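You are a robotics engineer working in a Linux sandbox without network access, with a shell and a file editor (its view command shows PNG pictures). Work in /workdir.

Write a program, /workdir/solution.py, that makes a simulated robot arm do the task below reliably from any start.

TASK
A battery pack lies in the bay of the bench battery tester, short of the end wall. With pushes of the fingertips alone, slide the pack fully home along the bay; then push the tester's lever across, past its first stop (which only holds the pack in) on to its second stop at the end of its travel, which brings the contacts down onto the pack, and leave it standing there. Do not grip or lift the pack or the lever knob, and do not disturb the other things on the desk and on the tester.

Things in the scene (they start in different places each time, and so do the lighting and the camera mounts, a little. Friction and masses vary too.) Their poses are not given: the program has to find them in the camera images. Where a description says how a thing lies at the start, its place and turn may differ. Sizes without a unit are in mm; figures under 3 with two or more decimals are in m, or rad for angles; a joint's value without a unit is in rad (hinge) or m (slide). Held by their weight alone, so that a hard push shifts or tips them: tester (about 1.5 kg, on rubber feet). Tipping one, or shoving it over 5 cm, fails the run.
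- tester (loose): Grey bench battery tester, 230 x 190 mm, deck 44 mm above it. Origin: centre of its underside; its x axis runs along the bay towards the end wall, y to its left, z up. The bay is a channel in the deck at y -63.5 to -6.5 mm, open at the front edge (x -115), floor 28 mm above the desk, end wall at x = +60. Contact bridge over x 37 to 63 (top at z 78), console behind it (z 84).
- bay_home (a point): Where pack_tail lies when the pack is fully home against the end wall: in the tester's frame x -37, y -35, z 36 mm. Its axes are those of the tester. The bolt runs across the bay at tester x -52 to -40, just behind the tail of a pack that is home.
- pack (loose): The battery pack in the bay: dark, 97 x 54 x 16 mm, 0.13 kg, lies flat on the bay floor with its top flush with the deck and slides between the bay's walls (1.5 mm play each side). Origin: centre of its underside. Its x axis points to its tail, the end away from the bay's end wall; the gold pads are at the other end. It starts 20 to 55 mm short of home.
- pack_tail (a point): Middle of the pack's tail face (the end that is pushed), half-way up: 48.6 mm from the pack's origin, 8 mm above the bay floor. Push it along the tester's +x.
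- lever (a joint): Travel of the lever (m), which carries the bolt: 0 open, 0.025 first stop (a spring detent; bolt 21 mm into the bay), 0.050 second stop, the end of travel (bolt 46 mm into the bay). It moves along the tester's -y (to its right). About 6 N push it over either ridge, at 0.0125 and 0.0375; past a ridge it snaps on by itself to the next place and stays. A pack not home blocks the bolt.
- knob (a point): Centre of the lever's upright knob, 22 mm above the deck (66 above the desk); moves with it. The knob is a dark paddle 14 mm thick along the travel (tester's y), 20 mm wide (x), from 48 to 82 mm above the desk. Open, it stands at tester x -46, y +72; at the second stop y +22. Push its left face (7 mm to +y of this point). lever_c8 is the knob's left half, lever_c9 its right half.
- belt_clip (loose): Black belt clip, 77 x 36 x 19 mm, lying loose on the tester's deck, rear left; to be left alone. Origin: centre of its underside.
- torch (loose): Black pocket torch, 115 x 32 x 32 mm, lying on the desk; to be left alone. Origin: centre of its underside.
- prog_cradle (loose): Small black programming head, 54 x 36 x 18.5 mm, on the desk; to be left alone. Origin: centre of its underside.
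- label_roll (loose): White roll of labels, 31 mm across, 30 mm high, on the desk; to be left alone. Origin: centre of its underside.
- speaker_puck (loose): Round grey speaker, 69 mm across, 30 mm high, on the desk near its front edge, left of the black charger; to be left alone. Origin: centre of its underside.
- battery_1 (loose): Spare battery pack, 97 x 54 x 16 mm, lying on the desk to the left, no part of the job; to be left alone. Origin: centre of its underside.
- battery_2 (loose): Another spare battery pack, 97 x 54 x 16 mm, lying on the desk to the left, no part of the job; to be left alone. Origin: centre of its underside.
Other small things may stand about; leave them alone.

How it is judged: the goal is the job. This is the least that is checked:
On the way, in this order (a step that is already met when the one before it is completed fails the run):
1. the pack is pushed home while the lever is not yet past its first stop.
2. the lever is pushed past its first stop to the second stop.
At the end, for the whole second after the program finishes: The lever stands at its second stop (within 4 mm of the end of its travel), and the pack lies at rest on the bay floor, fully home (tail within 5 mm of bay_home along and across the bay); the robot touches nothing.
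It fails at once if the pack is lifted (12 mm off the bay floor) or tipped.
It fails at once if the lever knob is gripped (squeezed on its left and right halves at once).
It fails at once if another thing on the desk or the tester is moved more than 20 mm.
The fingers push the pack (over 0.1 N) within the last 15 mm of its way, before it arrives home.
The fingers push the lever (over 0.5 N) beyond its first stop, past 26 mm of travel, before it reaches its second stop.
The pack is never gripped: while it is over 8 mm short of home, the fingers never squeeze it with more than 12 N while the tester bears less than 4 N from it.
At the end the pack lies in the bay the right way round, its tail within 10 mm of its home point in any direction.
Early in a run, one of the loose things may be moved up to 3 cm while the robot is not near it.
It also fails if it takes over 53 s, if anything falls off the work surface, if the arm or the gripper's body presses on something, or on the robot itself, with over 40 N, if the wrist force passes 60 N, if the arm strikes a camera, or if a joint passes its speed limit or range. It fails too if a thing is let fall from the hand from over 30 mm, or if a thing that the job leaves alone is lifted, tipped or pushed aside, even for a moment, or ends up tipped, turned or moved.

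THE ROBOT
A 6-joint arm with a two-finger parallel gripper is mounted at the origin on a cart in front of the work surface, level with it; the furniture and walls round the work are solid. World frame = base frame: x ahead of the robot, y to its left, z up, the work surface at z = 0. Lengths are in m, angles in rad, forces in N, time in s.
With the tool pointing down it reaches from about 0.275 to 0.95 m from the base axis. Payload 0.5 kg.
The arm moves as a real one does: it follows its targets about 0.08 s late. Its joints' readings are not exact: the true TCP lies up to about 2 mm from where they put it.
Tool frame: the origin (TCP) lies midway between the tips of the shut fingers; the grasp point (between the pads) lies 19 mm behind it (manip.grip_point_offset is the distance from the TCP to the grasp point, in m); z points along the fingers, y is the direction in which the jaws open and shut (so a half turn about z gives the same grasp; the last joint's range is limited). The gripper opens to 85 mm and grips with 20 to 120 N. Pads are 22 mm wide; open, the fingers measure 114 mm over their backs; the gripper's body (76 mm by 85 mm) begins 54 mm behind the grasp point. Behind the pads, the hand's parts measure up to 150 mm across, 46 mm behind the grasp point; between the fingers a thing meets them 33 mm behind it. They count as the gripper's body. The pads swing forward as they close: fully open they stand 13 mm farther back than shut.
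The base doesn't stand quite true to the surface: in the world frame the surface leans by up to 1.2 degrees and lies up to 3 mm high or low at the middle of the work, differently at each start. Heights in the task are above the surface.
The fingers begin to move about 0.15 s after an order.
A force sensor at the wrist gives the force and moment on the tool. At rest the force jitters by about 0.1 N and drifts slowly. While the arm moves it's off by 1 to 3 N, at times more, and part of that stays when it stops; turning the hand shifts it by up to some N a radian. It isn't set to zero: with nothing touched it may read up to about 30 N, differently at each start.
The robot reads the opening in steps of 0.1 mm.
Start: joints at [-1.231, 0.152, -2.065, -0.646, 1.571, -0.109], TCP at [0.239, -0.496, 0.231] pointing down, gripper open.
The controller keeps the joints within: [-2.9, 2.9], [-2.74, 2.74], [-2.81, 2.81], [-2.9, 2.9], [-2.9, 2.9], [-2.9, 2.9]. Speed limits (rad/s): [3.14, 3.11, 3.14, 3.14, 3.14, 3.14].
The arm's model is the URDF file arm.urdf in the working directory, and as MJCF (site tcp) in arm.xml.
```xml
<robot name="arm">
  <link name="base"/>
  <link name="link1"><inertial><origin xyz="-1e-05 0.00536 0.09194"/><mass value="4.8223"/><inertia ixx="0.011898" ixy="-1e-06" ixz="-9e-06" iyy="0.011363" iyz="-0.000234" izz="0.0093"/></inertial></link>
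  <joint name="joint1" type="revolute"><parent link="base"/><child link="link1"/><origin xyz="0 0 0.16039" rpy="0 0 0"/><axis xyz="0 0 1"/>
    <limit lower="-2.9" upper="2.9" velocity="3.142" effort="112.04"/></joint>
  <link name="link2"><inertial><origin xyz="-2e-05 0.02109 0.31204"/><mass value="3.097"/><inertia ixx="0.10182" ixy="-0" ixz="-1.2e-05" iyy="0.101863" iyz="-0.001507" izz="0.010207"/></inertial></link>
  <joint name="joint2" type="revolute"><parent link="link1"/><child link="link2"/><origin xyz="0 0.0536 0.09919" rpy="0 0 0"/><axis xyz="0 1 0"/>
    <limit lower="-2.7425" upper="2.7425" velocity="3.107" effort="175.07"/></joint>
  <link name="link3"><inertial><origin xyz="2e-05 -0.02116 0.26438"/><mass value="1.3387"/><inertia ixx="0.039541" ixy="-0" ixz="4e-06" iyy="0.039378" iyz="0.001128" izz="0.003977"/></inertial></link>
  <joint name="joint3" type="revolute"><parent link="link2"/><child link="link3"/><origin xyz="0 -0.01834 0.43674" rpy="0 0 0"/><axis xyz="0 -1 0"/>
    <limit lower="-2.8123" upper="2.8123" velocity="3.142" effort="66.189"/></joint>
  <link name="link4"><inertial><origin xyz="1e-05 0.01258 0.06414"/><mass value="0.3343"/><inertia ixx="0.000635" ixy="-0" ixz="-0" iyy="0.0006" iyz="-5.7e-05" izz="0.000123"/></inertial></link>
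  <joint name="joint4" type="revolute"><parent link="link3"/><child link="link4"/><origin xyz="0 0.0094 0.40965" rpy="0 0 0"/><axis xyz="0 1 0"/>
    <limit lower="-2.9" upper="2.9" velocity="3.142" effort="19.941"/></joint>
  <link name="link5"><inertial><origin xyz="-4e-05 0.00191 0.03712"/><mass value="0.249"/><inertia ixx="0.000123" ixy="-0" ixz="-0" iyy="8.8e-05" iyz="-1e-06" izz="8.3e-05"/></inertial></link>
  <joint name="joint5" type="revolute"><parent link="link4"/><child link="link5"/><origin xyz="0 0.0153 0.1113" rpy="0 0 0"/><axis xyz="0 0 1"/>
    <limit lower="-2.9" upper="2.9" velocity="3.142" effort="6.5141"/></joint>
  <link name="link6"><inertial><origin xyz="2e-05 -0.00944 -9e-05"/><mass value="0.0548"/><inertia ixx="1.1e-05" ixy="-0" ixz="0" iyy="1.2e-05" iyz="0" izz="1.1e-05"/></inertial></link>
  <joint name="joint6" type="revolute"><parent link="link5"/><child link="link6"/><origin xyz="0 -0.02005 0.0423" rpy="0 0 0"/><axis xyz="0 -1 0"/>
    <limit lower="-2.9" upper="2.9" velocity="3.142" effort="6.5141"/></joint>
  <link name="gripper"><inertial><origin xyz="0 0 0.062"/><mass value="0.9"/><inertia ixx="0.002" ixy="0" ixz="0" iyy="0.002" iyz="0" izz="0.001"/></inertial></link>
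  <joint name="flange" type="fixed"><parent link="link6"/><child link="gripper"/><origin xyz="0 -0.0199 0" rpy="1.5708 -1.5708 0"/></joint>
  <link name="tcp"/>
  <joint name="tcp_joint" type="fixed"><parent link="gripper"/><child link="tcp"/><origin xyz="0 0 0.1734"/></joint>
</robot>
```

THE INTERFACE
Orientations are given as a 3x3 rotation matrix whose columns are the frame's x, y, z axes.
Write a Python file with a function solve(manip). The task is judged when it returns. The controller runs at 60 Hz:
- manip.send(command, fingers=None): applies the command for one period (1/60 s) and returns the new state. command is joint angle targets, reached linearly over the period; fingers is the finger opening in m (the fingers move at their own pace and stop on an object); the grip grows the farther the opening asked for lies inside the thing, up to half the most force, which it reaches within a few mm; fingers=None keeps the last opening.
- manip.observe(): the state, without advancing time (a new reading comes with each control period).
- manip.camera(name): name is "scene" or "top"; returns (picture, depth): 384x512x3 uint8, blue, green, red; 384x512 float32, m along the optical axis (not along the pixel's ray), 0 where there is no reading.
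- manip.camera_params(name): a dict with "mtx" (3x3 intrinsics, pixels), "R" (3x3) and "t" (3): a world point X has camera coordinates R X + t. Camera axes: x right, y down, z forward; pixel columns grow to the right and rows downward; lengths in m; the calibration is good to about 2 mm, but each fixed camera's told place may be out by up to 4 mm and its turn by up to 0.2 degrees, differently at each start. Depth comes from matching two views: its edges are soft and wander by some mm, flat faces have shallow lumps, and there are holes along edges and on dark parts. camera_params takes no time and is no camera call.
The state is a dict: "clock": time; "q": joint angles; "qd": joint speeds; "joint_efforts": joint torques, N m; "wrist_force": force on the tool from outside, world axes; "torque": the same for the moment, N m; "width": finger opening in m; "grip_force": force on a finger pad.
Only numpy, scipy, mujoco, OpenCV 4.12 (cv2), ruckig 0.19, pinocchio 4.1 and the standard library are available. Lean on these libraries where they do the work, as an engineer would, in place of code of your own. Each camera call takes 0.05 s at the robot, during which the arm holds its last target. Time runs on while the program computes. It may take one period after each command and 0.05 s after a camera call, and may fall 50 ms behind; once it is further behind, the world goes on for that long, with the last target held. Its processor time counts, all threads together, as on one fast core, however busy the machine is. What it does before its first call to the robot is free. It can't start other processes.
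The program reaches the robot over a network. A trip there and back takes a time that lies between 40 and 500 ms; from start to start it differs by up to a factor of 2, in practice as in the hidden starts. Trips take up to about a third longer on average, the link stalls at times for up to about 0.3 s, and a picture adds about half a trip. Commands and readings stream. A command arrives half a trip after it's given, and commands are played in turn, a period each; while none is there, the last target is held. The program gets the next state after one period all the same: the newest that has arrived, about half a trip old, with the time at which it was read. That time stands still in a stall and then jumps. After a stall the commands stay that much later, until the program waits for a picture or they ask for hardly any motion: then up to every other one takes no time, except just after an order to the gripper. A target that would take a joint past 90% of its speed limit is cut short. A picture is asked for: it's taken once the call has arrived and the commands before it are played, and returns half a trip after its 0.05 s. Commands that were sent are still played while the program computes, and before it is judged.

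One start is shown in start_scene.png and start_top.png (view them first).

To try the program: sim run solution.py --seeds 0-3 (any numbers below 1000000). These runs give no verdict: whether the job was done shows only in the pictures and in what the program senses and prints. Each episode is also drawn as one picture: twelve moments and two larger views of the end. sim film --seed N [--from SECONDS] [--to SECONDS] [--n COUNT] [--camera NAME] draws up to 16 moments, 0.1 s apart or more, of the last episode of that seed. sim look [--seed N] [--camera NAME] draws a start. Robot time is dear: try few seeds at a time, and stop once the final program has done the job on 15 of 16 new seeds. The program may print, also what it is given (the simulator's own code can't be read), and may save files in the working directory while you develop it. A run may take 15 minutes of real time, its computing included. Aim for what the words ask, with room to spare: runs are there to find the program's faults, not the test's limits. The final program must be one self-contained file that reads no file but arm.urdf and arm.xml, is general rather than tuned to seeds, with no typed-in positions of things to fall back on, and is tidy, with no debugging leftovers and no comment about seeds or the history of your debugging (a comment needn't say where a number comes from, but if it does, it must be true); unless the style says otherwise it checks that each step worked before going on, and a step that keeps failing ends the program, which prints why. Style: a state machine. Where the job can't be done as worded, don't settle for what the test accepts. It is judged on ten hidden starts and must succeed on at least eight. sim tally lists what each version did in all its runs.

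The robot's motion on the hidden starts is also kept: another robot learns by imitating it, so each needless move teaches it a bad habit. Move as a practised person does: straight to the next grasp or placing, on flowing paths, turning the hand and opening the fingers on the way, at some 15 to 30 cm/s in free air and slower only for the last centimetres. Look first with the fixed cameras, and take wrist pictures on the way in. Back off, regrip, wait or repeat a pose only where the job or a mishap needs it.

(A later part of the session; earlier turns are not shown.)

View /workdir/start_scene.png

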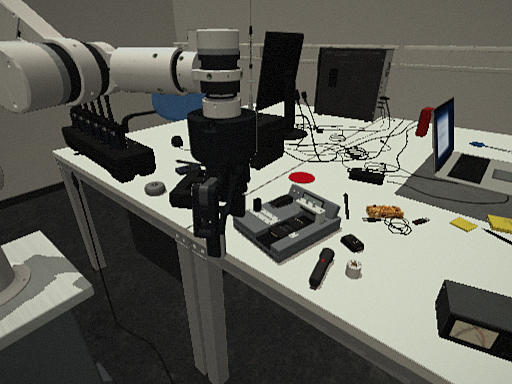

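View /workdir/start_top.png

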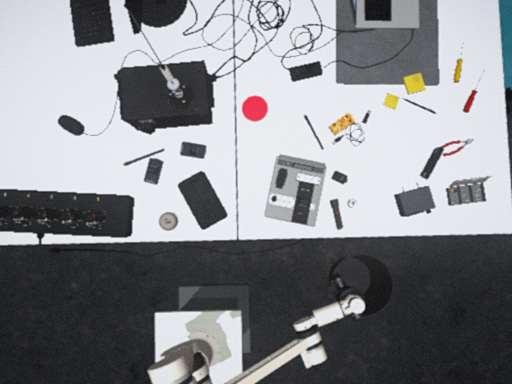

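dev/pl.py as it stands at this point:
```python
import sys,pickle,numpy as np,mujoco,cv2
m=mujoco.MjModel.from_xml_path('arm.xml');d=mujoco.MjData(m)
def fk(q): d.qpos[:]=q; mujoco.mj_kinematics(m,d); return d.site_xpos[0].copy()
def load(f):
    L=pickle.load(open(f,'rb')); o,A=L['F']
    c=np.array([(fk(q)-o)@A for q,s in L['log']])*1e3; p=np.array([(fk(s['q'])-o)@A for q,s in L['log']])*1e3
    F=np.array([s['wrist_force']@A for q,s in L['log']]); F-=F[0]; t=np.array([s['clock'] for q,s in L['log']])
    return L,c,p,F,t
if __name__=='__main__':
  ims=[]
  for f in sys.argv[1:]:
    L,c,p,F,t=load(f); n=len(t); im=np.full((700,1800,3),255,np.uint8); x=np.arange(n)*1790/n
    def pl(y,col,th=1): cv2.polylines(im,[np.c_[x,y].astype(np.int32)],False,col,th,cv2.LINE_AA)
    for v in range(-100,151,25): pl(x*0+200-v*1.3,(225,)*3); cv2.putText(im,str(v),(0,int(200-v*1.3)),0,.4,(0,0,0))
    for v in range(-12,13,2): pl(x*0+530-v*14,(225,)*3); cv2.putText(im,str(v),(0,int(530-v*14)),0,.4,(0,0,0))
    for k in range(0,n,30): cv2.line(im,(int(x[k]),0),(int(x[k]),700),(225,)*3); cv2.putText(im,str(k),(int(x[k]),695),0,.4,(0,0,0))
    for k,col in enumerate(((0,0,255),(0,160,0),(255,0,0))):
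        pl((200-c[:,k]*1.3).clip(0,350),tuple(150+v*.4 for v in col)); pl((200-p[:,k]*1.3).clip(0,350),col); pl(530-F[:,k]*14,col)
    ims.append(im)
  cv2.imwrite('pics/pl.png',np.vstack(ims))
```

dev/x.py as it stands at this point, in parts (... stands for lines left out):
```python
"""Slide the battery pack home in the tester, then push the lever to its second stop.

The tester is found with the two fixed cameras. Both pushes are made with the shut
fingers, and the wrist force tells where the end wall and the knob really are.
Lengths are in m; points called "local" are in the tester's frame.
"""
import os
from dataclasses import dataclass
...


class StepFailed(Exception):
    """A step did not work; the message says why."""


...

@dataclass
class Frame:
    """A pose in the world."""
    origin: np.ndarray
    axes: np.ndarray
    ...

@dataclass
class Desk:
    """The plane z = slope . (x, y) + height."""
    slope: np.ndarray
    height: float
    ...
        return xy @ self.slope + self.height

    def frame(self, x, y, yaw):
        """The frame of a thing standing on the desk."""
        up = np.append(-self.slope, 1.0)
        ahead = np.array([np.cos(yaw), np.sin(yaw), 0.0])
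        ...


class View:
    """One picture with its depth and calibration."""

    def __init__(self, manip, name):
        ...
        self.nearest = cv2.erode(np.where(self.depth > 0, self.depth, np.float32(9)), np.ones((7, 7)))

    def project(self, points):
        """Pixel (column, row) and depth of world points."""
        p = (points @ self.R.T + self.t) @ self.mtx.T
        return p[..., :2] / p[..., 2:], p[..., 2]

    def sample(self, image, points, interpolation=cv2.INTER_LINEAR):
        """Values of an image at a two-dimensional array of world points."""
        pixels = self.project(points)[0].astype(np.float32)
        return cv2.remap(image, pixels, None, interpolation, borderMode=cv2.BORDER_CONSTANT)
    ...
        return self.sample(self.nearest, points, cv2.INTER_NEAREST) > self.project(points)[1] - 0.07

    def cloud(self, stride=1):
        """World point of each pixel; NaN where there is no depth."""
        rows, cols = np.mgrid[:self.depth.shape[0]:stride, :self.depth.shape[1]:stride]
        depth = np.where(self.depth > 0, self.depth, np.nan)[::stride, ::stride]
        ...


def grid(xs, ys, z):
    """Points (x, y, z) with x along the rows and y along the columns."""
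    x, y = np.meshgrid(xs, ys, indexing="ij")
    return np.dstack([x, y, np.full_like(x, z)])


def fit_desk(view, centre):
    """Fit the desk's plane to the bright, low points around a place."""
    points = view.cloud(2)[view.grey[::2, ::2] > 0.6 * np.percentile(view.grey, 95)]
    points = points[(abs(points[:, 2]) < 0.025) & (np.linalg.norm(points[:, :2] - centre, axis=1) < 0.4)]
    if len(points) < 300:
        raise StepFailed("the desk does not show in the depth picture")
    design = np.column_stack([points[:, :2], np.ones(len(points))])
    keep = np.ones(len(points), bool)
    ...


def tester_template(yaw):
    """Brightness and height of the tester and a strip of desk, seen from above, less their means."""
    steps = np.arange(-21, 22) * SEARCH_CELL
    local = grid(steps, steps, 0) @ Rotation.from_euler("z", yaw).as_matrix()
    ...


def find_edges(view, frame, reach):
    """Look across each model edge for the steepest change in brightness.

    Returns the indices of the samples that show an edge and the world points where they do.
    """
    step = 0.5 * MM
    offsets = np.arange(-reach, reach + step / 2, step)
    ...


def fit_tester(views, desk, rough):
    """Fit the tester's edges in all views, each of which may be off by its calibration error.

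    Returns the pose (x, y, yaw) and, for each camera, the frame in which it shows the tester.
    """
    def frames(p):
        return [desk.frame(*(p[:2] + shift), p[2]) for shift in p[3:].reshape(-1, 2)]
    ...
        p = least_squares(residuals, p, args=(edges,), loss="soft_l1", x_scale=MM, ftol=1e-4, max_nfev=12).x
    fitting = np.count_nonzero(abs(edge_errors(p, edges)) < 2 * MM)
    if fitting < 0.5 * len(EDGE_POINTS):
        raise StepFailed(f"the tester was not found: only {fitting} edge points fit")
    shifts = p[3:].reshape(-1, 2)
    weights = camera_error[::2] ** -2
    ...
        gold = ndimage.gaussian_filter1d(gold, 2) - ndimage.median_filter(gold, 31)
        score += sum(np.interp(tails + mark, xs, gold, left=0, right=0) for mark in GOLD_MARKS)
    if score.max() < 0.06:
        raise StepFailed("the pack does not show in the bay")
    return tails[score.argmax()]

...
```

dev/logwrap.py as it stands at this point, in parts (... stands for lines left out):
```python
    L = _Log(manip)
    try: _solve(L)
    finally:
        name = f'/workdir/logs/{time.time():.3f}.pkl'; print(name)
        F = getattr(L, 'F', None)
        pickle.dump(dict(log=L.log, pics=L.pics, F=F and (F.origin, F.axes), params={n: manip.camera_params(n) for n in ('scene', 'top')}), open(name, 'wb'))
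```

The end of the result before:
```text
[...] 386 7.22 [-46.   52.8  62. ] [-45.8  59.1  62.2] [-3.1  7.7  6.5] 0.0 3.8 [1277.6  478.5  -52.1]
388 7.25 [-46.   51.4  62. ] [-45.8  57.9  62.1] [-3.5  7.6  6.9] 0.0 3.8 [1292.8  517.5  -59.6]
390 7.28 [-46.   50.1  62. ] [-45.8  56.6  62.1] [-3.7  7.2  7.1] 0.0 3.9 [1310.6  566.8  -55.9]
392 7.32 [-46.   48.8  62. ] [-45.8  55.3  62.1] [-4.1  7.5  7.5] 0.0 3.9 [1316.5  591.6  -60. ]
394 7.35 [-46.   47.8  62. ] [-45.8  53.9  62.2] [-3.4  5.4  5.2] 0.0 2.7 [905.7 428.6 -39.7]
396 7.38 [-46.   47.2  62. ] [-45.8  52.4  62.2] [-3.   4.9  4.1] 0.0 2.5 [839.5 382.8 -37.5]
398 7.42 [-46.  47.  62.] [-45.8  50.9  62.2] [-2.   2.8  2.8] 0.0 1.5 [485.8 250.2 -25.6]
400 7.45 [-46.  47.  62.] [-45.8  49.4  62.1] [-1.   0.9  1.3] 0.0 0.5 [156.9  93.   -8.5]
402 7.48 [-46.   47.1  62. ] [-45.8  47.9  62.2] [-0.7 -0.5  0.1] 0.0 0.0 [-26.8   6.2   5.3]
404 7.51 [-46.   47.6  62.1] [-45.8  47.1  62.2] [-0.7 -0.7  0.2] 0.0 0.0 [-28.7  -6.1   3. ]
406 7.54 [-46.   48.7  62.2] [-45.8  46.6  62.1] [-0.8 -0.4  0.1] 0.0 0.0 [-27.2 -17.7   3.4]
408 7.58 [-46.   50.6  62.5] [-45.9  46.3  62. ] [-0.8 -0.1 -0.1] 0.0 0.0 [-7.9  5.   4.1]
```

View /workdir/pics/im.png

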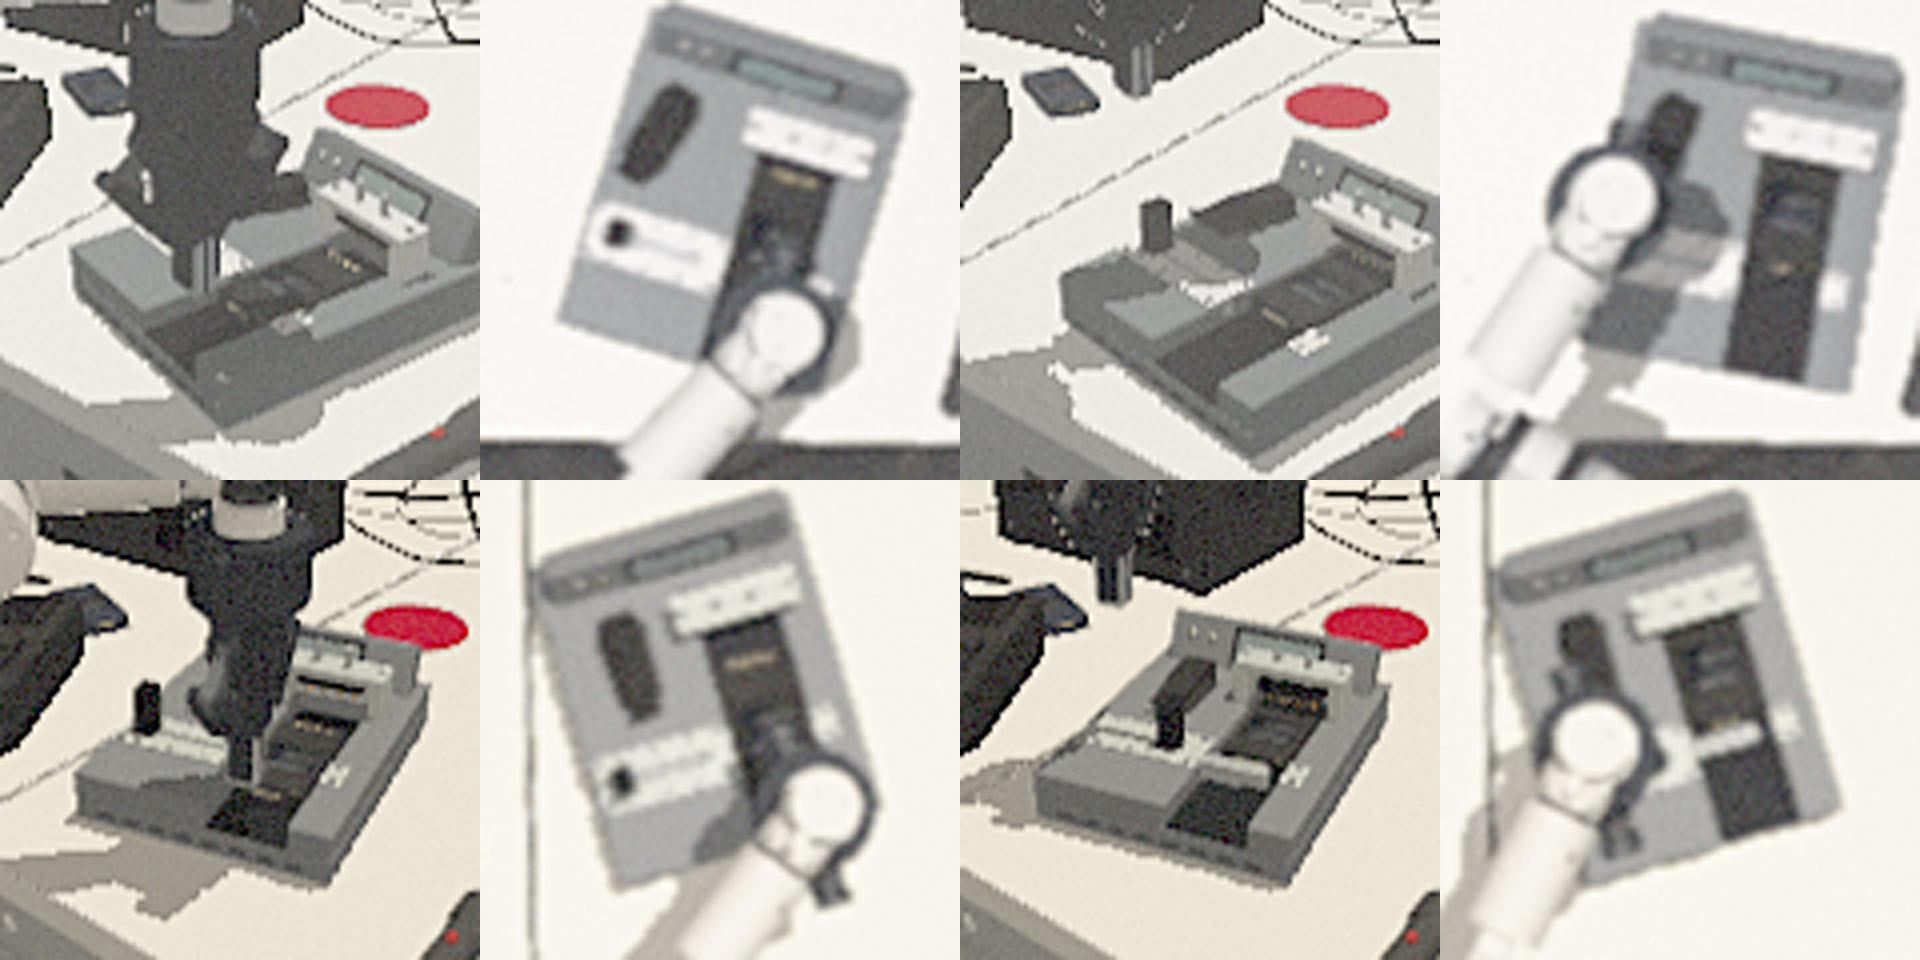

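```bash
cd /workdir; cat > solution.py <<'E'
"""Slide the battery pack home in the tester, then push the lever to its second stop.

The tester is found with the two fixed cameras. Both pushes are made with the shut
fingers, and the wrist sensor tells where the end wall and the knob really are.
Lengths are in m; points called "local" are in the tester's frame.
"""
from dataclasses import dataclass
from enum import Enum, auto

import cv2
import mujoco
import numpy as np
from scipy import ndimage
from scipy.optimize import least_squares
from scipy.spatial.transform import Rotation, Slerp

cv2.setNumThreads(1)

MM = 1e-3
DT = 1 / 60

# The tester and the pack, in their own frames.
DECK_Z = 44 * MM
BAY_Y, BAY_LEFT = -35 * MM, -6.5 * MM
HOME_X = -37 * MM
LEVER_X = -46 * MM
KNOB_FACE_Y = 79 * MM               # the knob's left face with the lever open
OPEN, FIRST_STOP, SECOND_STOP = 0.0, 25 * MM, 50 * MM
GOLD_MARKS = (2 * MM, 91 * MM)      # distances from the pack's tail

# Edges that show in the pictures, in mm: from (x, y), to (x, y), height, and whether the
# side to the left of that direction is the brighter (+1), the darker (-1) or either (0).
EDGES = (
    ((-110, -63.5), (-64, -63.5), 44, -1), ((-28, -63.5), (25, -63.5), 44, -1),  # bay, right
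    ((-110, -6.5), (-72, -6.5), 44, 1), ((-20, -6.5), (25, -6.5), 44, 1),        # bay, left
    ((-115, 0), (-115, 88), 44, 0), ((-115, -90), (-115, -69), 44, 0),           # deck, front
    ((-108, -95), (70, -95), 44, 0),                                             # deck, right
    ((-108, 95), (-72, 95), 44, 1), ((-20, 95), (70, 95), 44, 1),                # deck, left
    ((-66, 2), (-66, 84), 46, -1), ((-26, 2), (-26, 84), 46, 1),                 # lever plate
    ((37, -72), (37, 2), 78, -1), ((63, -72), (63, 2), 78, 1),                   # bridge
)
CAMERA_ERROR = {"scene": 2.5 * MM, "top": 4 * MM}   # expected error of each camera at the tester
SEARCH_CELL = 8 * MM

# The shut fingers. The jaws lie across the bay: the pads' flat sides push the pack (a
# finger's tapered back would ride on its edge and drag it), and a finger's back pushes the knob.
TOOL_AXES = np.diag([1.0, -1.0, -1.0])
FINGER_HALF_X, FINGER_HALF_Y = 11 * MM, 11 * MM
SENSOR_TO_CONTACT = 0.165

# Heights of the fingertips above the desk.
PACK_Z, HOVER_Z, OVER_KNOB_Z, CLEAR_Z = 35 * MM, 62 * MM, 97 * MM, 130 * MM
KNOB_PUSH_Z = (71 * MM, 62 * MM)    # sloping down, so that friction holds the tester on its feet

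# Speeds (m/s), acceleration (m/s^2) and forces (N).
FREE_SPEED, NEAR_SPEED, PACK_SPEED, LEVER_SPEED, CREEP_SPEED = 0.28, 0.10, 0.05, 0.035, 0.008
ACCELERATION = 0.6
TOUCH_FORCE, JAM_FORCE, BUMP_FORCE = 3.0, 12.0, 20.0

POSE_DOUBT = 8 * MM                 # how far a thing may be from where the cameras put it
MAX_FAILURES = 3


class StepFailed(Exception):
    """A step did not work; the message says why."""


# ---------------------------------------------------------------- perception

@dataclass
class Frame:
    """A pose in the world."""
    origin: np.ndarray
    axes: np.ndarray

    def to_world(self, local):
        return np.asarray(local) @ self.axes.T + self.origin

    def to_local(self, world):
        return (np.asarray(world) - self.origin) @ self.axes


@dataclass
class Desk:
    """The plane z = slope . (x, y) + height."""
    slope: np.ndarray
    height: float

    def frame(self, x, y, yaw):
        """The frame of a thing standing on the desk."""
        heading = np.array([np.cos(yaw), np.sin(yaw)])
        ahead, up = np.append(heading, heading @ self.slope), np.append(-self.slope, 1.0)
        ahead, up = ahead / np.linalg.norm(ahead), up / np.linalg.norm(up)
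        return Frame(np.array([x, y, self.slope @ (x, y) + self.height]),
                     np.column_stack([ahead, np.cross(up, ahead), up]))


class View:
    """One picture with its depth and calibration."""

    def __init__(self, manip, name):
        picture, self.depth = manip.camera(name)
        params = manip.camera_params(name)
        self.name = name
        self.mtx, self.R, self.t = (np.asarray(params[key]) for key in ("mtx", "R", "t"))
        self.colour = picture.astype(np.float32)
        self.grey = cv2.cvtColor(self.colour, cv2.COLOR_BGR2GRAY)
        self.nearest = cv2.erode(np.where(self.depth > 0, self.depth, np.float32(9)), np.ones((7, 7)))

    def project(self, points):
        """Pixel (column, row) and depth of world points."""
        p = (points @ self.R.T + self.t) @ self.mtx.T
        return p[..., :2] / p[..., 2:], p[..., 2]

    def sample(self, image, points, interpolation=cv2.INTER_LINEAR):
        """Values of an image at a two-dimensional array of world points."""
        return cv2.remap(image, self.project(points)[0].astype(np.float32), None, interpolation)

    def sees(self, points):
        """Whether each point is in the picture and has nothing well in front of it."""
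        return self.sample(self.nearest, points, cv2.INTER_NEAREST) > self.project(points)[1] - 0.07

    def cloud(self, stride=1):
        """World point of each pixel; NaN where there is no depth."""
        rows, cols = np.mgrid[:self.depth.shape[0]:stride, :self.depth.shape[1]:stride]
        depth = np.where(self.depth > 0, self.depth, np.nan)[::stride, ::stride]
        rays = np.dstack([cols, rows, np.ones_like(rows)]) @ np.linalg.inv(self.mtx).T
        return (rays * depth[..., None] - self.t) @ self.R


def grid(xs, ys, z):
    """Points (x, y, z) with x along the rows and y along the columns."""
    x, y = np.meshgrid(xs, ys, indexing="ij")
    return np.dstack([x, y, np.full_like(x, z)])


def fit_desk(view, centre):
    """Fit the desk's plane to the bright, low points around a place."""
    points = view.cloud(2)[view.grey[::2, ::2] > 0.6 * np.percentile(view.grey, 95)]
    points = points[(abs(points[:, 2]) < 0.025) & (np.linalg.norm(points[:, :2] - centre, axis=1) < 0.4)]
    if len(points) < 300:
        raise StepFailed("the desk does not show in the depth picture")
    design = np.column_stack([points[:, :2], np.ones(len(points))])
    keep = np.ones(len(points), bool)
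    for _ in range(5):
        plane = np.linalg.lstsq(design[keep], points[keep, 2], rcond=None)[0]
        error = points[:, 2] - design @ plane
        keep = abs(error) < 2.5 * error[keep].std()
    return Desk(plane[:2], plane[2])


def tester_template(yaw):
    """Brightness and height of the tester and a strip of desk, seen from above, less their means."""
    steps = np.arange(-21, 22) * SEARCH_CELL
    local = grid(steps, steps, 0) @ Rotation.from_euler("z", yaw).as_matrix()
    x, y = local[..., 0] / MM, local[..., 1] / MM
    maps = np.zeros((2, *x.shape), np.float32)
    for x0, x1, y0, y1, brightness, height in (
            (-130, 130, -110, 110, 1.0, 0),     # desk
            (-115, 115, -95, 95, 0.5, 44),      # deck
            (-115, 37, -63.5, -6.5, 0.1, 38),   # bay
            (-66, -26, -6.5, 90, 0.9, 46),      # lever plate
            (37, 63, -79, 9, 0.9, 70),          # bridge
            (85, 115, -90, 90, 0.4, 75)):       # console
        maps[:, (x0 < x) & (x < x1) & (y0 < y) & (y < y1)] = [[brightness], [height]]
    inside = maps[0] > 0
    maps[:, inside] -= maps[:, inside].mean(axis=1, keepdims=True)
    return maps


TEMPLATES = [(yaw, tester_template(yaw)) for yaw in np.radians(np.arange(-180, 180, 5))]


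def search_tester(top, near):
    """Rough (x, y, yaw) of the tester in the top view: near a known pose, or else anywhere in reach."""
    low, high = ((0.15, -0.95), (1.1, 0.95)) if near is None else (near[:2] - 0.22, near[:2] + 0.22)
    points = grid(np.arange(low[0], high[0], SEARCH_CELL), np.arange(low[1], high[1], SEARCH_CELL), DECK_Z)
    heights = np.clip(np.nan_to_num(top.cloud()[..., 2], nan=DECK_Z), -0.01, 0.09).astype(np.float32)
    clear = top.sees(points)
    maps = [top.sample(cv2.GaussianBlur(image, (3, 3), 0), points) for image in (top.grey, heights)]
    maps = [np.where(clear, m - m[clear].mean(), 0) for m in maps]
    best_score, best_pose = -np.inf, None
    for yaw, templates in TEMPLATES:
        if near is not None and np.cos(yaw - near[2]) < np.cos(0.3):
            continue
        score = sum(cv2.matchTemplate(m, t, cv2.TM_CCOEFF_NORMED) for m, t in zip(maps, templates))
        corner = np.unravel_index(score.argmax(), score.shape)
        if score[corner] > best_score:
            row, col = np.array(corner) + templates.shape[1] // 2
            best_score, best_pose = score[corner], np.append(points[row, col, :2], yaw)
    return best_pose


def edge_samples():
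    """Points about every 5 mm along the tester's edges, their left normals and their contrast signs."""
    points, normals, signs = [], [], []
    for start, end, z, sign in EDGES:
        along = np.subtract(end, start)
        length = np.linalg.norm(along)
        for x, y in np.linspace(start, end, int(length / 5) + 1):
            points.append((x * MM, y * MM, z * MM))
            normals.append((-along[1] / length, along[0] / length, 0))
            signs.append(sign)
    return np.array(points), np.array(normals), np.array(signs)


EDGE_POINTS, EDGE_NORMALS, EDGE_SIGNS = edge_samples()


def find_edges(view, frame, reach):
    """Look across each model edge for the steepest change in brightness.

    Returns the indices of the samples that show an edge and the world points where they do.
    """
    step = 0.5 * MM
    offsets = np.arange(-reach, reach + step / 2, step)
    lines = frame.to_world(EDGE_POINTS[:, None] + offsets[:, None] * EDGE_NORMALS[:, None])
    slope = ndimage.gaussian_filter1d(view.sample(view.grey, lines), 3, order=1, mode="nearest")
    slope = np.where(EDGE_SIGNS[:, None] == 0, abs(slope), EDGE_SIGNS[:, None] * slope)
    peak = slope.argmax(axis=1)
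    found = np.flatnonzero(view.sees(lines).all(axis=1) & (slope.max(axis=1) > 1.0)
                           & (peak > 0) & (peak < len(offsets) - 1))
    return found, lines[found, peak[found]]


def fit_tester(views, desk, rough):
    """Fit the tester's edges in all views, each of which may be off by its calibration error.

    Returns the pose (x, y, yaw) and, for each view, the frame in which it shows the tester.
    """
    camera_error = np.array([[CAMERA_ERROR[view.name]] for view in views])

    def shifts(p):
        return p[3:].reshape(-1, 2)

    def frames(p):
        return [desk.frame(*(p[:2] + shift), p[2]) for shift in shifts(p)]

    def edge_errors(p, edges):
        return np.concatenate([np.sum((frame.to_local(seen) - EDGE_POINTS[i]) * EDGE_NORMALS[i], axis=1)
                               for frame, (i, seen) in zip(frames(p), edges)])

    def residuals(p, edges):
        return np.append(edge_errors(p, edges) / MM, 0.3 * shifts(p) / camera_error)

    p = np.append(rough, np.zeros(2 * len(views)))
    for reach in (14 * MM, 8 * MM, 5 * MM):
        edges = [find_edges(view, frame, reach) for view, frame in zip(views, frames(p))]
        p = least_squares(residuals, p, args=(edges,), loss="soft_l1", x_scale=MM, ftol=1e-4, max_nfev=12).x
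    fitting = np.count_nonzero(abs(edge_errors(p, edges)) < 2 * MM)
    if fitting < 0.7 * len(EDGE_POINTS):
        raise StepFailed(f"the tester was not found: only {fitting} edge points fit")
    mean_shift = np.average(shifts(p), axis=0, weights=camera_error.ravel() ** -2)
    return np.append(p[:2] + mean_shift, p[2]), frames(p)


def find_tail(views, frames):
    """Local x of the pack's tail, from the gold marks at its two ends."""
    xs = np.arange(-112, 41) * MM
    strip = grid(xs, BAY_Y + np.arange(-12, 13, 2) * MM, DECK_Z)
    tails = np.arange(xs[0], HOME_X + 4 * MM, MM / 2)
    score = np.zeros(len(tails))
    for view, frame in zip(views, frames):
        points = frame.to_world(strip)
        blue, _, red = np.moveaxis(view.sample(view.colour, points), -1, 0)
        gold = np.mean((red - blue) / (red + blue + 60) * view.sees(points), axis=1)
        gold = ndimage.gaussian_filter1d(gold, 2) - ndimage.median_filter(gold, 31)
        score += sum(np.interp(tails + mark, xs, gold, left=0, right=0) for mark in GOLD_MARKS)
    if score.max() < 0.05:
        raise StepFailed("the pack does not show in the bay")
    return tails[score.argmax()]


def find_lever(views, frames):
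    """The stop at which the lever stands, from how far the bright bolt reaches into the dark bay."""
    def bolt_contrast(view, frame, depth):
        ys = BAY_LEFT - depth + np.arange(-4, 5, 2) * MM
        points = frame.to_world(grid(LEVER_X + np.array([-20, -3, 0, 3, 20]) * MM, ys, DECK_Z - 2 * MM))
        if not view.sees(points).all():
            return 0.0
        grey = view.sample(view.grey, points).mean(axis=1)
        return grey[1:-1].mean() / (max(grey[0], grey[-1]) + 5)

    for stop in (SECOND_STOP, FIRST_STOP):
        if max(bolt_contrast(view, frame, stop - 13 * MM) for view, frame in zip(views, frames)) > 1.6:
            return stop
    return OPEN


# ---------------------------------------------------------------- motion

def rounded_path(start, legs):
    """Closely spaced points along the legs, and the speed allowed at each.

    A leg is (end point, speed, distance from that end point over which the corner is rounded).
    """
    points, speeds = [np.asarray(start)], [0.0]

    def fractions(length):
        return np.linspace(0, 1, int(length / (0.5 * MM)) + 2)[1:, None]

    for (corner, speed, rounding), (next_corner, next_speed, _) in zip(legs, legs[1:] + legs[-1:]):
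        before, after = corner - points[-1], next_corner - corner
        entry = corner - before * min(rounding / max(np.linalg.norm(before), 1e-9), 1)
        leave = corner + after * min(rounding / max(np.linalg.norm(after), 1e-9), 0.5)
        line = points[-1] + fractions(np.linalg.norm(before)) * (entry - points[-1])
        u = fractions(2 * rounding)
        bend = (1 - u) ** 2 * entry + 2 * u * (1 - u) * corner + u ** 2 * leave
        points += [*line, *bend]
        speeds += [speed] * len(line) + list(speed + u[:, 0] * (next_speed - speed))
    distinct = np.append(True, np.linalg.norm(np.diff(points, axis=0), axis=1) > 1e-7)
    return np.array(points)[distinct], np.array(speeds)[distinct]


def timed_path(points, allowed):
    """One point per control period, from rest to rest, within the speeds and the acceleration."""
    steps = np.linalg.norm(np.diff(points, axis=0), axis=1)
    tangents = np.diff(points, axis=0) / steps[:, None]
    curvature = np.linalg.norm(np.diff(tangents, axis=0), axis=1) / (0.5 * (steps[1:] + steps[:-1]))
    squared = np.pad(np.minimum(allowed[1:-1] ** 2, ACCELERATION / np.maximum(curvature, 1e-6)), 1)
    gain = 2 * ACCELERATION * np.append(0, np.cumsum(steps))
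    squared = np.minimum(np.minimum.accumulate(squared - gain) + gain,
                         np.minimum.accumulate((squared + gain)[::-1])[::-1] - gain)
    speeds = np.sqrt(np.maximum(squared, 0))
    times = np.append(0, np.cumsum(2 * steps / (speeds[1:] + speeds[:-1])))
    ticks = np.arange(-1, np.ceil(times[-1] / DT) + 4) * DT
    path = np.column_stack([np.interp(ticks, times, column) for column in points.T])
    return ndimage.uniform_filter1d(path, 7, axis=0, mode="nearest")


class Arm:
    """Cartesian control of the shut fingertips, and the forces on them."""

    def __init__(self, manip, model):
        self.manip, self.model, self.data = manip, model, mujoco.MjData(model)
        self.state = self.unloaded = manip.observe()
        self.q = np.array(self.state["q"])
        self.target, self.axes = self.forward(self.q)

    def forward(self, q):
        """Position and axes of the TCP."""
        self.data.qpos[:] = q
        mujoco.mj_kinematics(self.model, self.data)
        site = self.data.site("tcp")
        return site.xpos.copy(), site.xmat.reshape(3, 3).copy()

    def step(self, target, axes=None):
        """Command a pose for one period."""
        self.target, self.axes = target, self.axes if axes is None else axes
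        jacobian = np.zeros((6, 6))
        for _ in range(2):
            position, rotation = self.forward(self.q)
            mujoco.mj_comPos(self.model, self.data)
            mujoco.mj_jacSite(self.model, self.data, jacobian[:3], jacobian[3:], self.model.site("tcp").id)
            error = np.append(target - position, Rotation.from_matrix(self.axes @ rotation.T).as_rotvec())
            self.q = self.q + np.linalg.solve(jacobian.T @ jacobian + 1e-6 * np.eye(6), jacobian.T @ error)
        self.state = self.manip.send(self.q, 0.0)

    def tare(self):
        """Take the present wrist reading as that of a hand that touches nothing."""
        self.state = self.unloaded = self.manip.observe()

    @property
    def tcp(self):
        return self.forward(self.state["q"])[0]

    @property
    def force(self):
        return np.subtract(self.state["wrist_force"], self.unloaded["wrist_force"])

    def resistance(self, direction):
        """Force against a sideways push, from the wrist's moment, which is steadier than its force."""
        moment = np.subtract(self.state["torque"], self.unloaded["torque"])
        return np.cross(self.axes[:, 2], moment) @ direction / SENSOR_TO_CONTACT


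# ---------------------------------------------------------------- the job

class State(Enum):
    LOOK = auto()
    APPROACH = auto()
    PUSH_PACK = auto()
    PUSH_LEVER = auto()
    CHECK = auto()
    BACK_OFF = auto()
    DONE = auto()


class Job:
    """The state machine. Each state's method returns the next state or raises StepFailed."""

    def __init__(self, manip):
        model = mujoco.MjModel.from_xml_path("arm.xml")
        self.manip, self.arm = manip, Arm(manip, model)
        self.pose = self.tester = None      # the tester as (x, y, yaw) and as a Frame
        self.tail = None                    # local x of the pack's tail
        self.lever = OPEN
        self.x_error = 0.0                  # where the end wall was felt, less where it was seen
        self.pressing = None                # local direction of the push under way

    def run(self):
        handlers = {State.LOOK: self.look, State.APPROACH: self.approach, State.PUSH_PACK: self.push_pack,
                    State.PUSH_LEVER: self.push_lever, State.CHECK: self.check, State.BACK_OFF: self.back_off}
        state, failures = State.LOOK, 0
        while state is not State.DONE:
            try:
                state = handlers[state]()
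            except StepFailed as failure:
                failures += 1
                print(f"{state.name} failed: {failure}")
                state = State.BACK_OFF
                if failures == MAX_FAILURES:
                    self.back_off()
                    print(f"Giving up after {failures} failures.")
                    return
        print("Done: the pack is home and the lever stands at its second stop.")

    # States

    def look(self):
        """Find the tester, and from the lever and the pack tell what is left to do."""
        sight = self.locate(None)
        self.lever = find_lever(*sight)
        if self.lever == SECOND_STOP:
            return State.DONE
        if self.lever == FIRST_STOP:
            return State.PUSH_LEVER
        self.tail = find_tail(*sight)
        return State.APPROACH

    def approach(self):
        """Go to just above the bay, behind the pack, and look again in case something has moved."""
        legs = [(self.hover_point(), FREE_SPEED, 0)]
        here = self.tester.to_local(self.arm.target)
        if here[2] < CLEAR_Z + 10 * MM:     # keep above the knob until the bay is reached
            legs.insert(0, ((*self.hover_point()[:2], here[2] - 10 * MM), FREE_SPEED, 30 * MM))
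        self.move(legs)
        self.tail = find_tail(*self.locate(self.pose))
        return State.PUSH_PACK

    def push_pack(self):
        """Dip into the bay and push the pack, creeping over the last part, until the end wall is felt."""
        arm, (ahead, _, up) = self.arm, self.tester.axes.T
        home = HOME_X - FINGER_HALF_X
        entry = self.tail - FINGER_HALF_X - POSE_DOUBT - 6 * MM
        creep_from = home - 6 * MM
        legs = [((entry, BAY_Y, PACK_Z), NEAR_SPEED, 10 * MM),
                ((creep_from, BAY_Y, PACK_Z), PACK_SPEED, 0),
                ((home + POSE_DOUBT + 3 * MM, BAY_Y, PACK_Z), CREEP_SPEED, 0)]
        if np.linalg.norm(self.tester.to_local(arm.target) - self.hover_point()) > 4 * MM:
            legs.insert(0, (self.hover_point(), NEAR_SPEED, 8 * MM))
        path = self.plan(legs)
        arm.tare()
        self.pressing = np.array([1.0, 0, 0])
        progress, lift, last_resistance = 0.0, 0.0, 0.0
        while progress < len(path) - 1:
            index, part = int(progress), progress % 1
            arm.step((1 - part) * path[index] + part * path[index + 1] + lift * up)
            self.check_for_bump()
            x, resistance = self.tester.to_local(arm.tcp)[0], arm.resistance(ahead)
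            if min(resistance, last_resistance) > TOUCH_FORCE:
                if x < home - POSE_DOUBT - 2 * MM:
                    raise StepFailed(f"the pack stuck {(home - x) / MM:.0f} mm short of home")
                self.x_error = x - home
                return State.PUSH_LEVER
            last_resistance = resistance
            if arm.force @ up > TOUCH_FORCE + abs(resistance):      # the fingertips rub on the floor
                lift = min(lift + CREEP_SPEED * DT, 4 * MM)
            # Near the wall, stay close to the last reading, so that a slow link cannot cause a shove.
            lead = self.tester.to_local(arm.target)[0] - max(x, creep_from)
            progress += 1.0 if lead < 2 * MM else 0.15
        raise StepFailed("the end wall was not felt")

    def push_lever(self):
        """Arc over the knob and push its left face until the lever snaps over its last ridge."""
        arm, right = self.arm, -self.tester.axes[:, 1]
        x = LEVER_X + self.x_error
        touch = KNOB_FACE_Y - self.lever + FINGER_HALF_Y
        stroke = SECOND_STOP - self.lever - 6 * MM      # half-way from the last ridge to the end stop
        start, limit = touch + POSE_DOUBT + 6 * MM, touch - stroke - POSE_DOUBT
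        path = self.plan(self.lift_legs(OVER_KNOB_Z, 40 * MM) + [
            ((x, start, OVER_KNOB_Z), FREE_SPEED, 15 * MM),
            ((x, start, KNOB_PUSH_Z[0]), NEAR_SPEED, 8 * MM),
            ((x, limit, KNOB_PUSH_Z[1]), LEVER_SPEED, 0)])
        self.pressing, contact = None, None
        for point in path:
            arm.step(point)
            y = self.tester.to_local(arm.tcp)[1]
            if self.pressing is None:
                if y > touch + POSE_DOUBT:
                    self.pressing = np.array([0, -1.0, 0])
                continue
            self.check_for_bump()
            resistance = arm.resistance(right)
            if resistance > JAM_FORCE:
                raise StepFailed("the lever is blocked")
            if contact is None:
                if resistance > TOUCH_FORCE:
                    contact = y
                elif y < touch - 2 * POSE_DOUBT:
                    break
            elif resistance > TOUCH_FORCE and 18 * MM < contact - y < 22 * MM:
                raise StepFailed("the lever did not snap on after its ridge")
            elif self.tester.to_local(point)[1] < contact - stroke:
                break
        if contact is None:
            raise StepFailed("the knob was not felt")
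        return State.CHECK

    def check(self):
        """Lift clear and see that the bolt is fully across, which it can be only with the pack home."""
        self.withdraw()
        self.lever = find_lever(*self.locate(self.pose))
        if self.lever != SECOND_STOP:
            raise StepFailed("the bolt is not seen at the second stop")
        return State.DONE

    def back_off(self):
        """After a failure, get clear of the tester for a fresh look."""
        if self.tester is not None and self.tester.to_local(self.arm.target)[2] < CLEAR_Z - 10 * MM:
            self.withdraw()
        return State.LOOK

    # Helpers

    def locate(self, near):
        """Update the tester's pose; return the views and the frames in which they show it."""
        views = scene, top = View(self.manip, "scene"), View(self.manip, "top")
        rough = search_tester(top, near)
        desk = fit_desk(scene, rough[:2])
        self.pose, frames = fit_tester(views, desk, rough)
        self.tester = desk.frame(*self.pose)
        return views, frames

    def hover_point(self):
        return np.array([self.tail - FINGER_HALF_X - POSE_DOUBT - 12 * MM, BAY_Y, HOVER_Z])

    def plan(self, legs):
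        """The timed world path from the present target along legs with local end points."""
        legs = [(self.tester.to_world(point), speed, rounding) for point, speed, rounding in legs]
        return timed_path(*rounded_path(self.arm.target, legs))

    def move(self, legs):
        """Move through free air, turning the hand on the way to the nearer of its two working poses."""
        axes = self.tester.axes @ TOOL_AXES
        if axes[:, 0] @ self.arm.axes[:, 0] < 0:
            axes = axes * (-1, -1, 1)
        path = self.plan(legs)
        u = np.linspace(0, 1, len(path))
        turn = Slerp([0, 1], Rotation.from_matrix([self.arm.axes, axes]))(u * u * (3 - 2 * u))
        self.arm.tare()
        for point, rotation in zip(path, turn.as_matrix()):
            self.arm.step(point, rotation)
            self.check_for_bump()

    def lift_legs(self, height, rounding):
        """Legs that ease off whatever is being pushed and then rise, so that nothing is dragged up."""
        here, legs = self.tester.to_local(self.arm.target), []
        if self.pressing is not None:
            here = here - 8 * MM * self.pressing + (0, 0, 2 * MM)
            legs.append((here, NEAR_SPEED, 4 * MM))
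        return legs + [((here[0], here[1], height), FREE_SPEED, rounding)]

    def withdraw(self):
        for point in self.plan(self.lift_legs(CLEAR_Z, 0)):
            self.arm.step(point)
        self.pressing = None

    def check_for_bump(self):
        force = np.linalg.norm(self.arm.force)
        if force > BUMP_FORCE:
            raise StepFailed(f"the hand met something with {force:.0f} N")


def solve(manip):
    Job(manip).run()
E
cat > dev/logwrap.py <<'E'


class _Log:
    def __init__(s, m): s.m = m; s.log = []; s.pics = []
    def observe(s): return s.m.observe()
    def send(s, q, fingers=None):
        st = s.m.send(q, fingers); s.log.append((np.array(q), st)); return st
    def camera(s, n):
        r = s.m.camera(n); s.pics.append((n, r, len(s.log))); return r
    def camera_params(s, n): return s.m.camera_params(n)
def solve(manip):
    import pickle, time
    L = _Log(manip); job = Job(L); Fs = []; loc = job.locate
    def locate(near):
        r = loc(near); Fs.append(job.tester); print('pose', np.round(job.pose * 1e3, 1), 'tail', job.tail and round(job.tail*1e3,1), 'xerr %.1f' % (job.x_error * 1e3)); return r
    job.locate = locate
    try: job.run()
    finally:
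        name = f'/workdir/logs/{time.time():.3f}.pkl'; print(name)
        F = Fs[min(1, len(Fs) - 1)]
        pickle.dump(dict(log=L.log, pics=L.pics, F=(F.origin, F.axes), params={n: manip.camera_params(n) for n in ('scene', 'top')}), open(name, 'wb'))
E
mkdir old; mv logs/* old; cat solution.py dev/logwrap.py > dev/x.py; sim run dev/x.py --seeds 0-2; python dev/pl.py logs/*
```

View /workdir/pics/pl.png

```text
seed 0: ran (9.95 s, 0.18 s of it while the program computed)
  peaks (forces smoothed over 0.04 s; joint_speed as a share of its limit): {'wrist_N': 14.79, 'joint_speed': 0.14}
  printed:
    pose [ 574.3 -353.2 -292.5] tail None xerr 0.0
    pose [ 574.4 -353.4 -293.4] tail -64.0 xerr 0.0
    pose [ 574.2 -353.1 -289.1] tail -64.0 xerr -1.5
    Done: the pack is home and the lever stands at its second stop.
    /workdir/logs/1799220668.142.pkl
seed 1: ran (10.22 s, 0.21 s of it while the program computed)
  peaks (forces smoothed over 0.04 s; joint_speed as a share of its limit): {'wrist_N': 11.26, 'joint_speed': 0.21}
  printed:
    pose [ 612.5 -274.7  271.3] tail None xerr 0.0
    pose [ 613.1 -274.3  272.5] tail -81.0 xerr 0.0
    pose [ 612.4 -274.7  275.8] tail -83.0 xerr -2.7
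    Done: the pack is home and the lever stands at its second stop.
    /workdir/logs/1799220668.699.pkl
seed 2: ran (10.71 s, 0.23 s of it while the program computed)
  peaks (forces smoothed over 0.04 s; joint_speed as a share of its limit): {'wrist_N': 15.01, 'joint_speed': 0.14}
  printed:
    pose [ 624.6 -343.3 -247.5] tail None xerr 0.0
    pose [ 624.6 -343.2 -243.2] tail -72.0 xerr 0.0
    pose [ 624.3 -343.5 -248.8] tail -72.0 xerr 0.3
    Done: the pack is home and the lever stands at its second stop.
    /workdir/logs/1799220671.177.pkl
seed 0 drawn, picture: /workdir/pics/film_9_0.png
seed 1 drawn, picture: /workdir/pics/film_9_1.png
seed 2 drawn, picture: /workdir/pics/film_9_2.png
3 run
```

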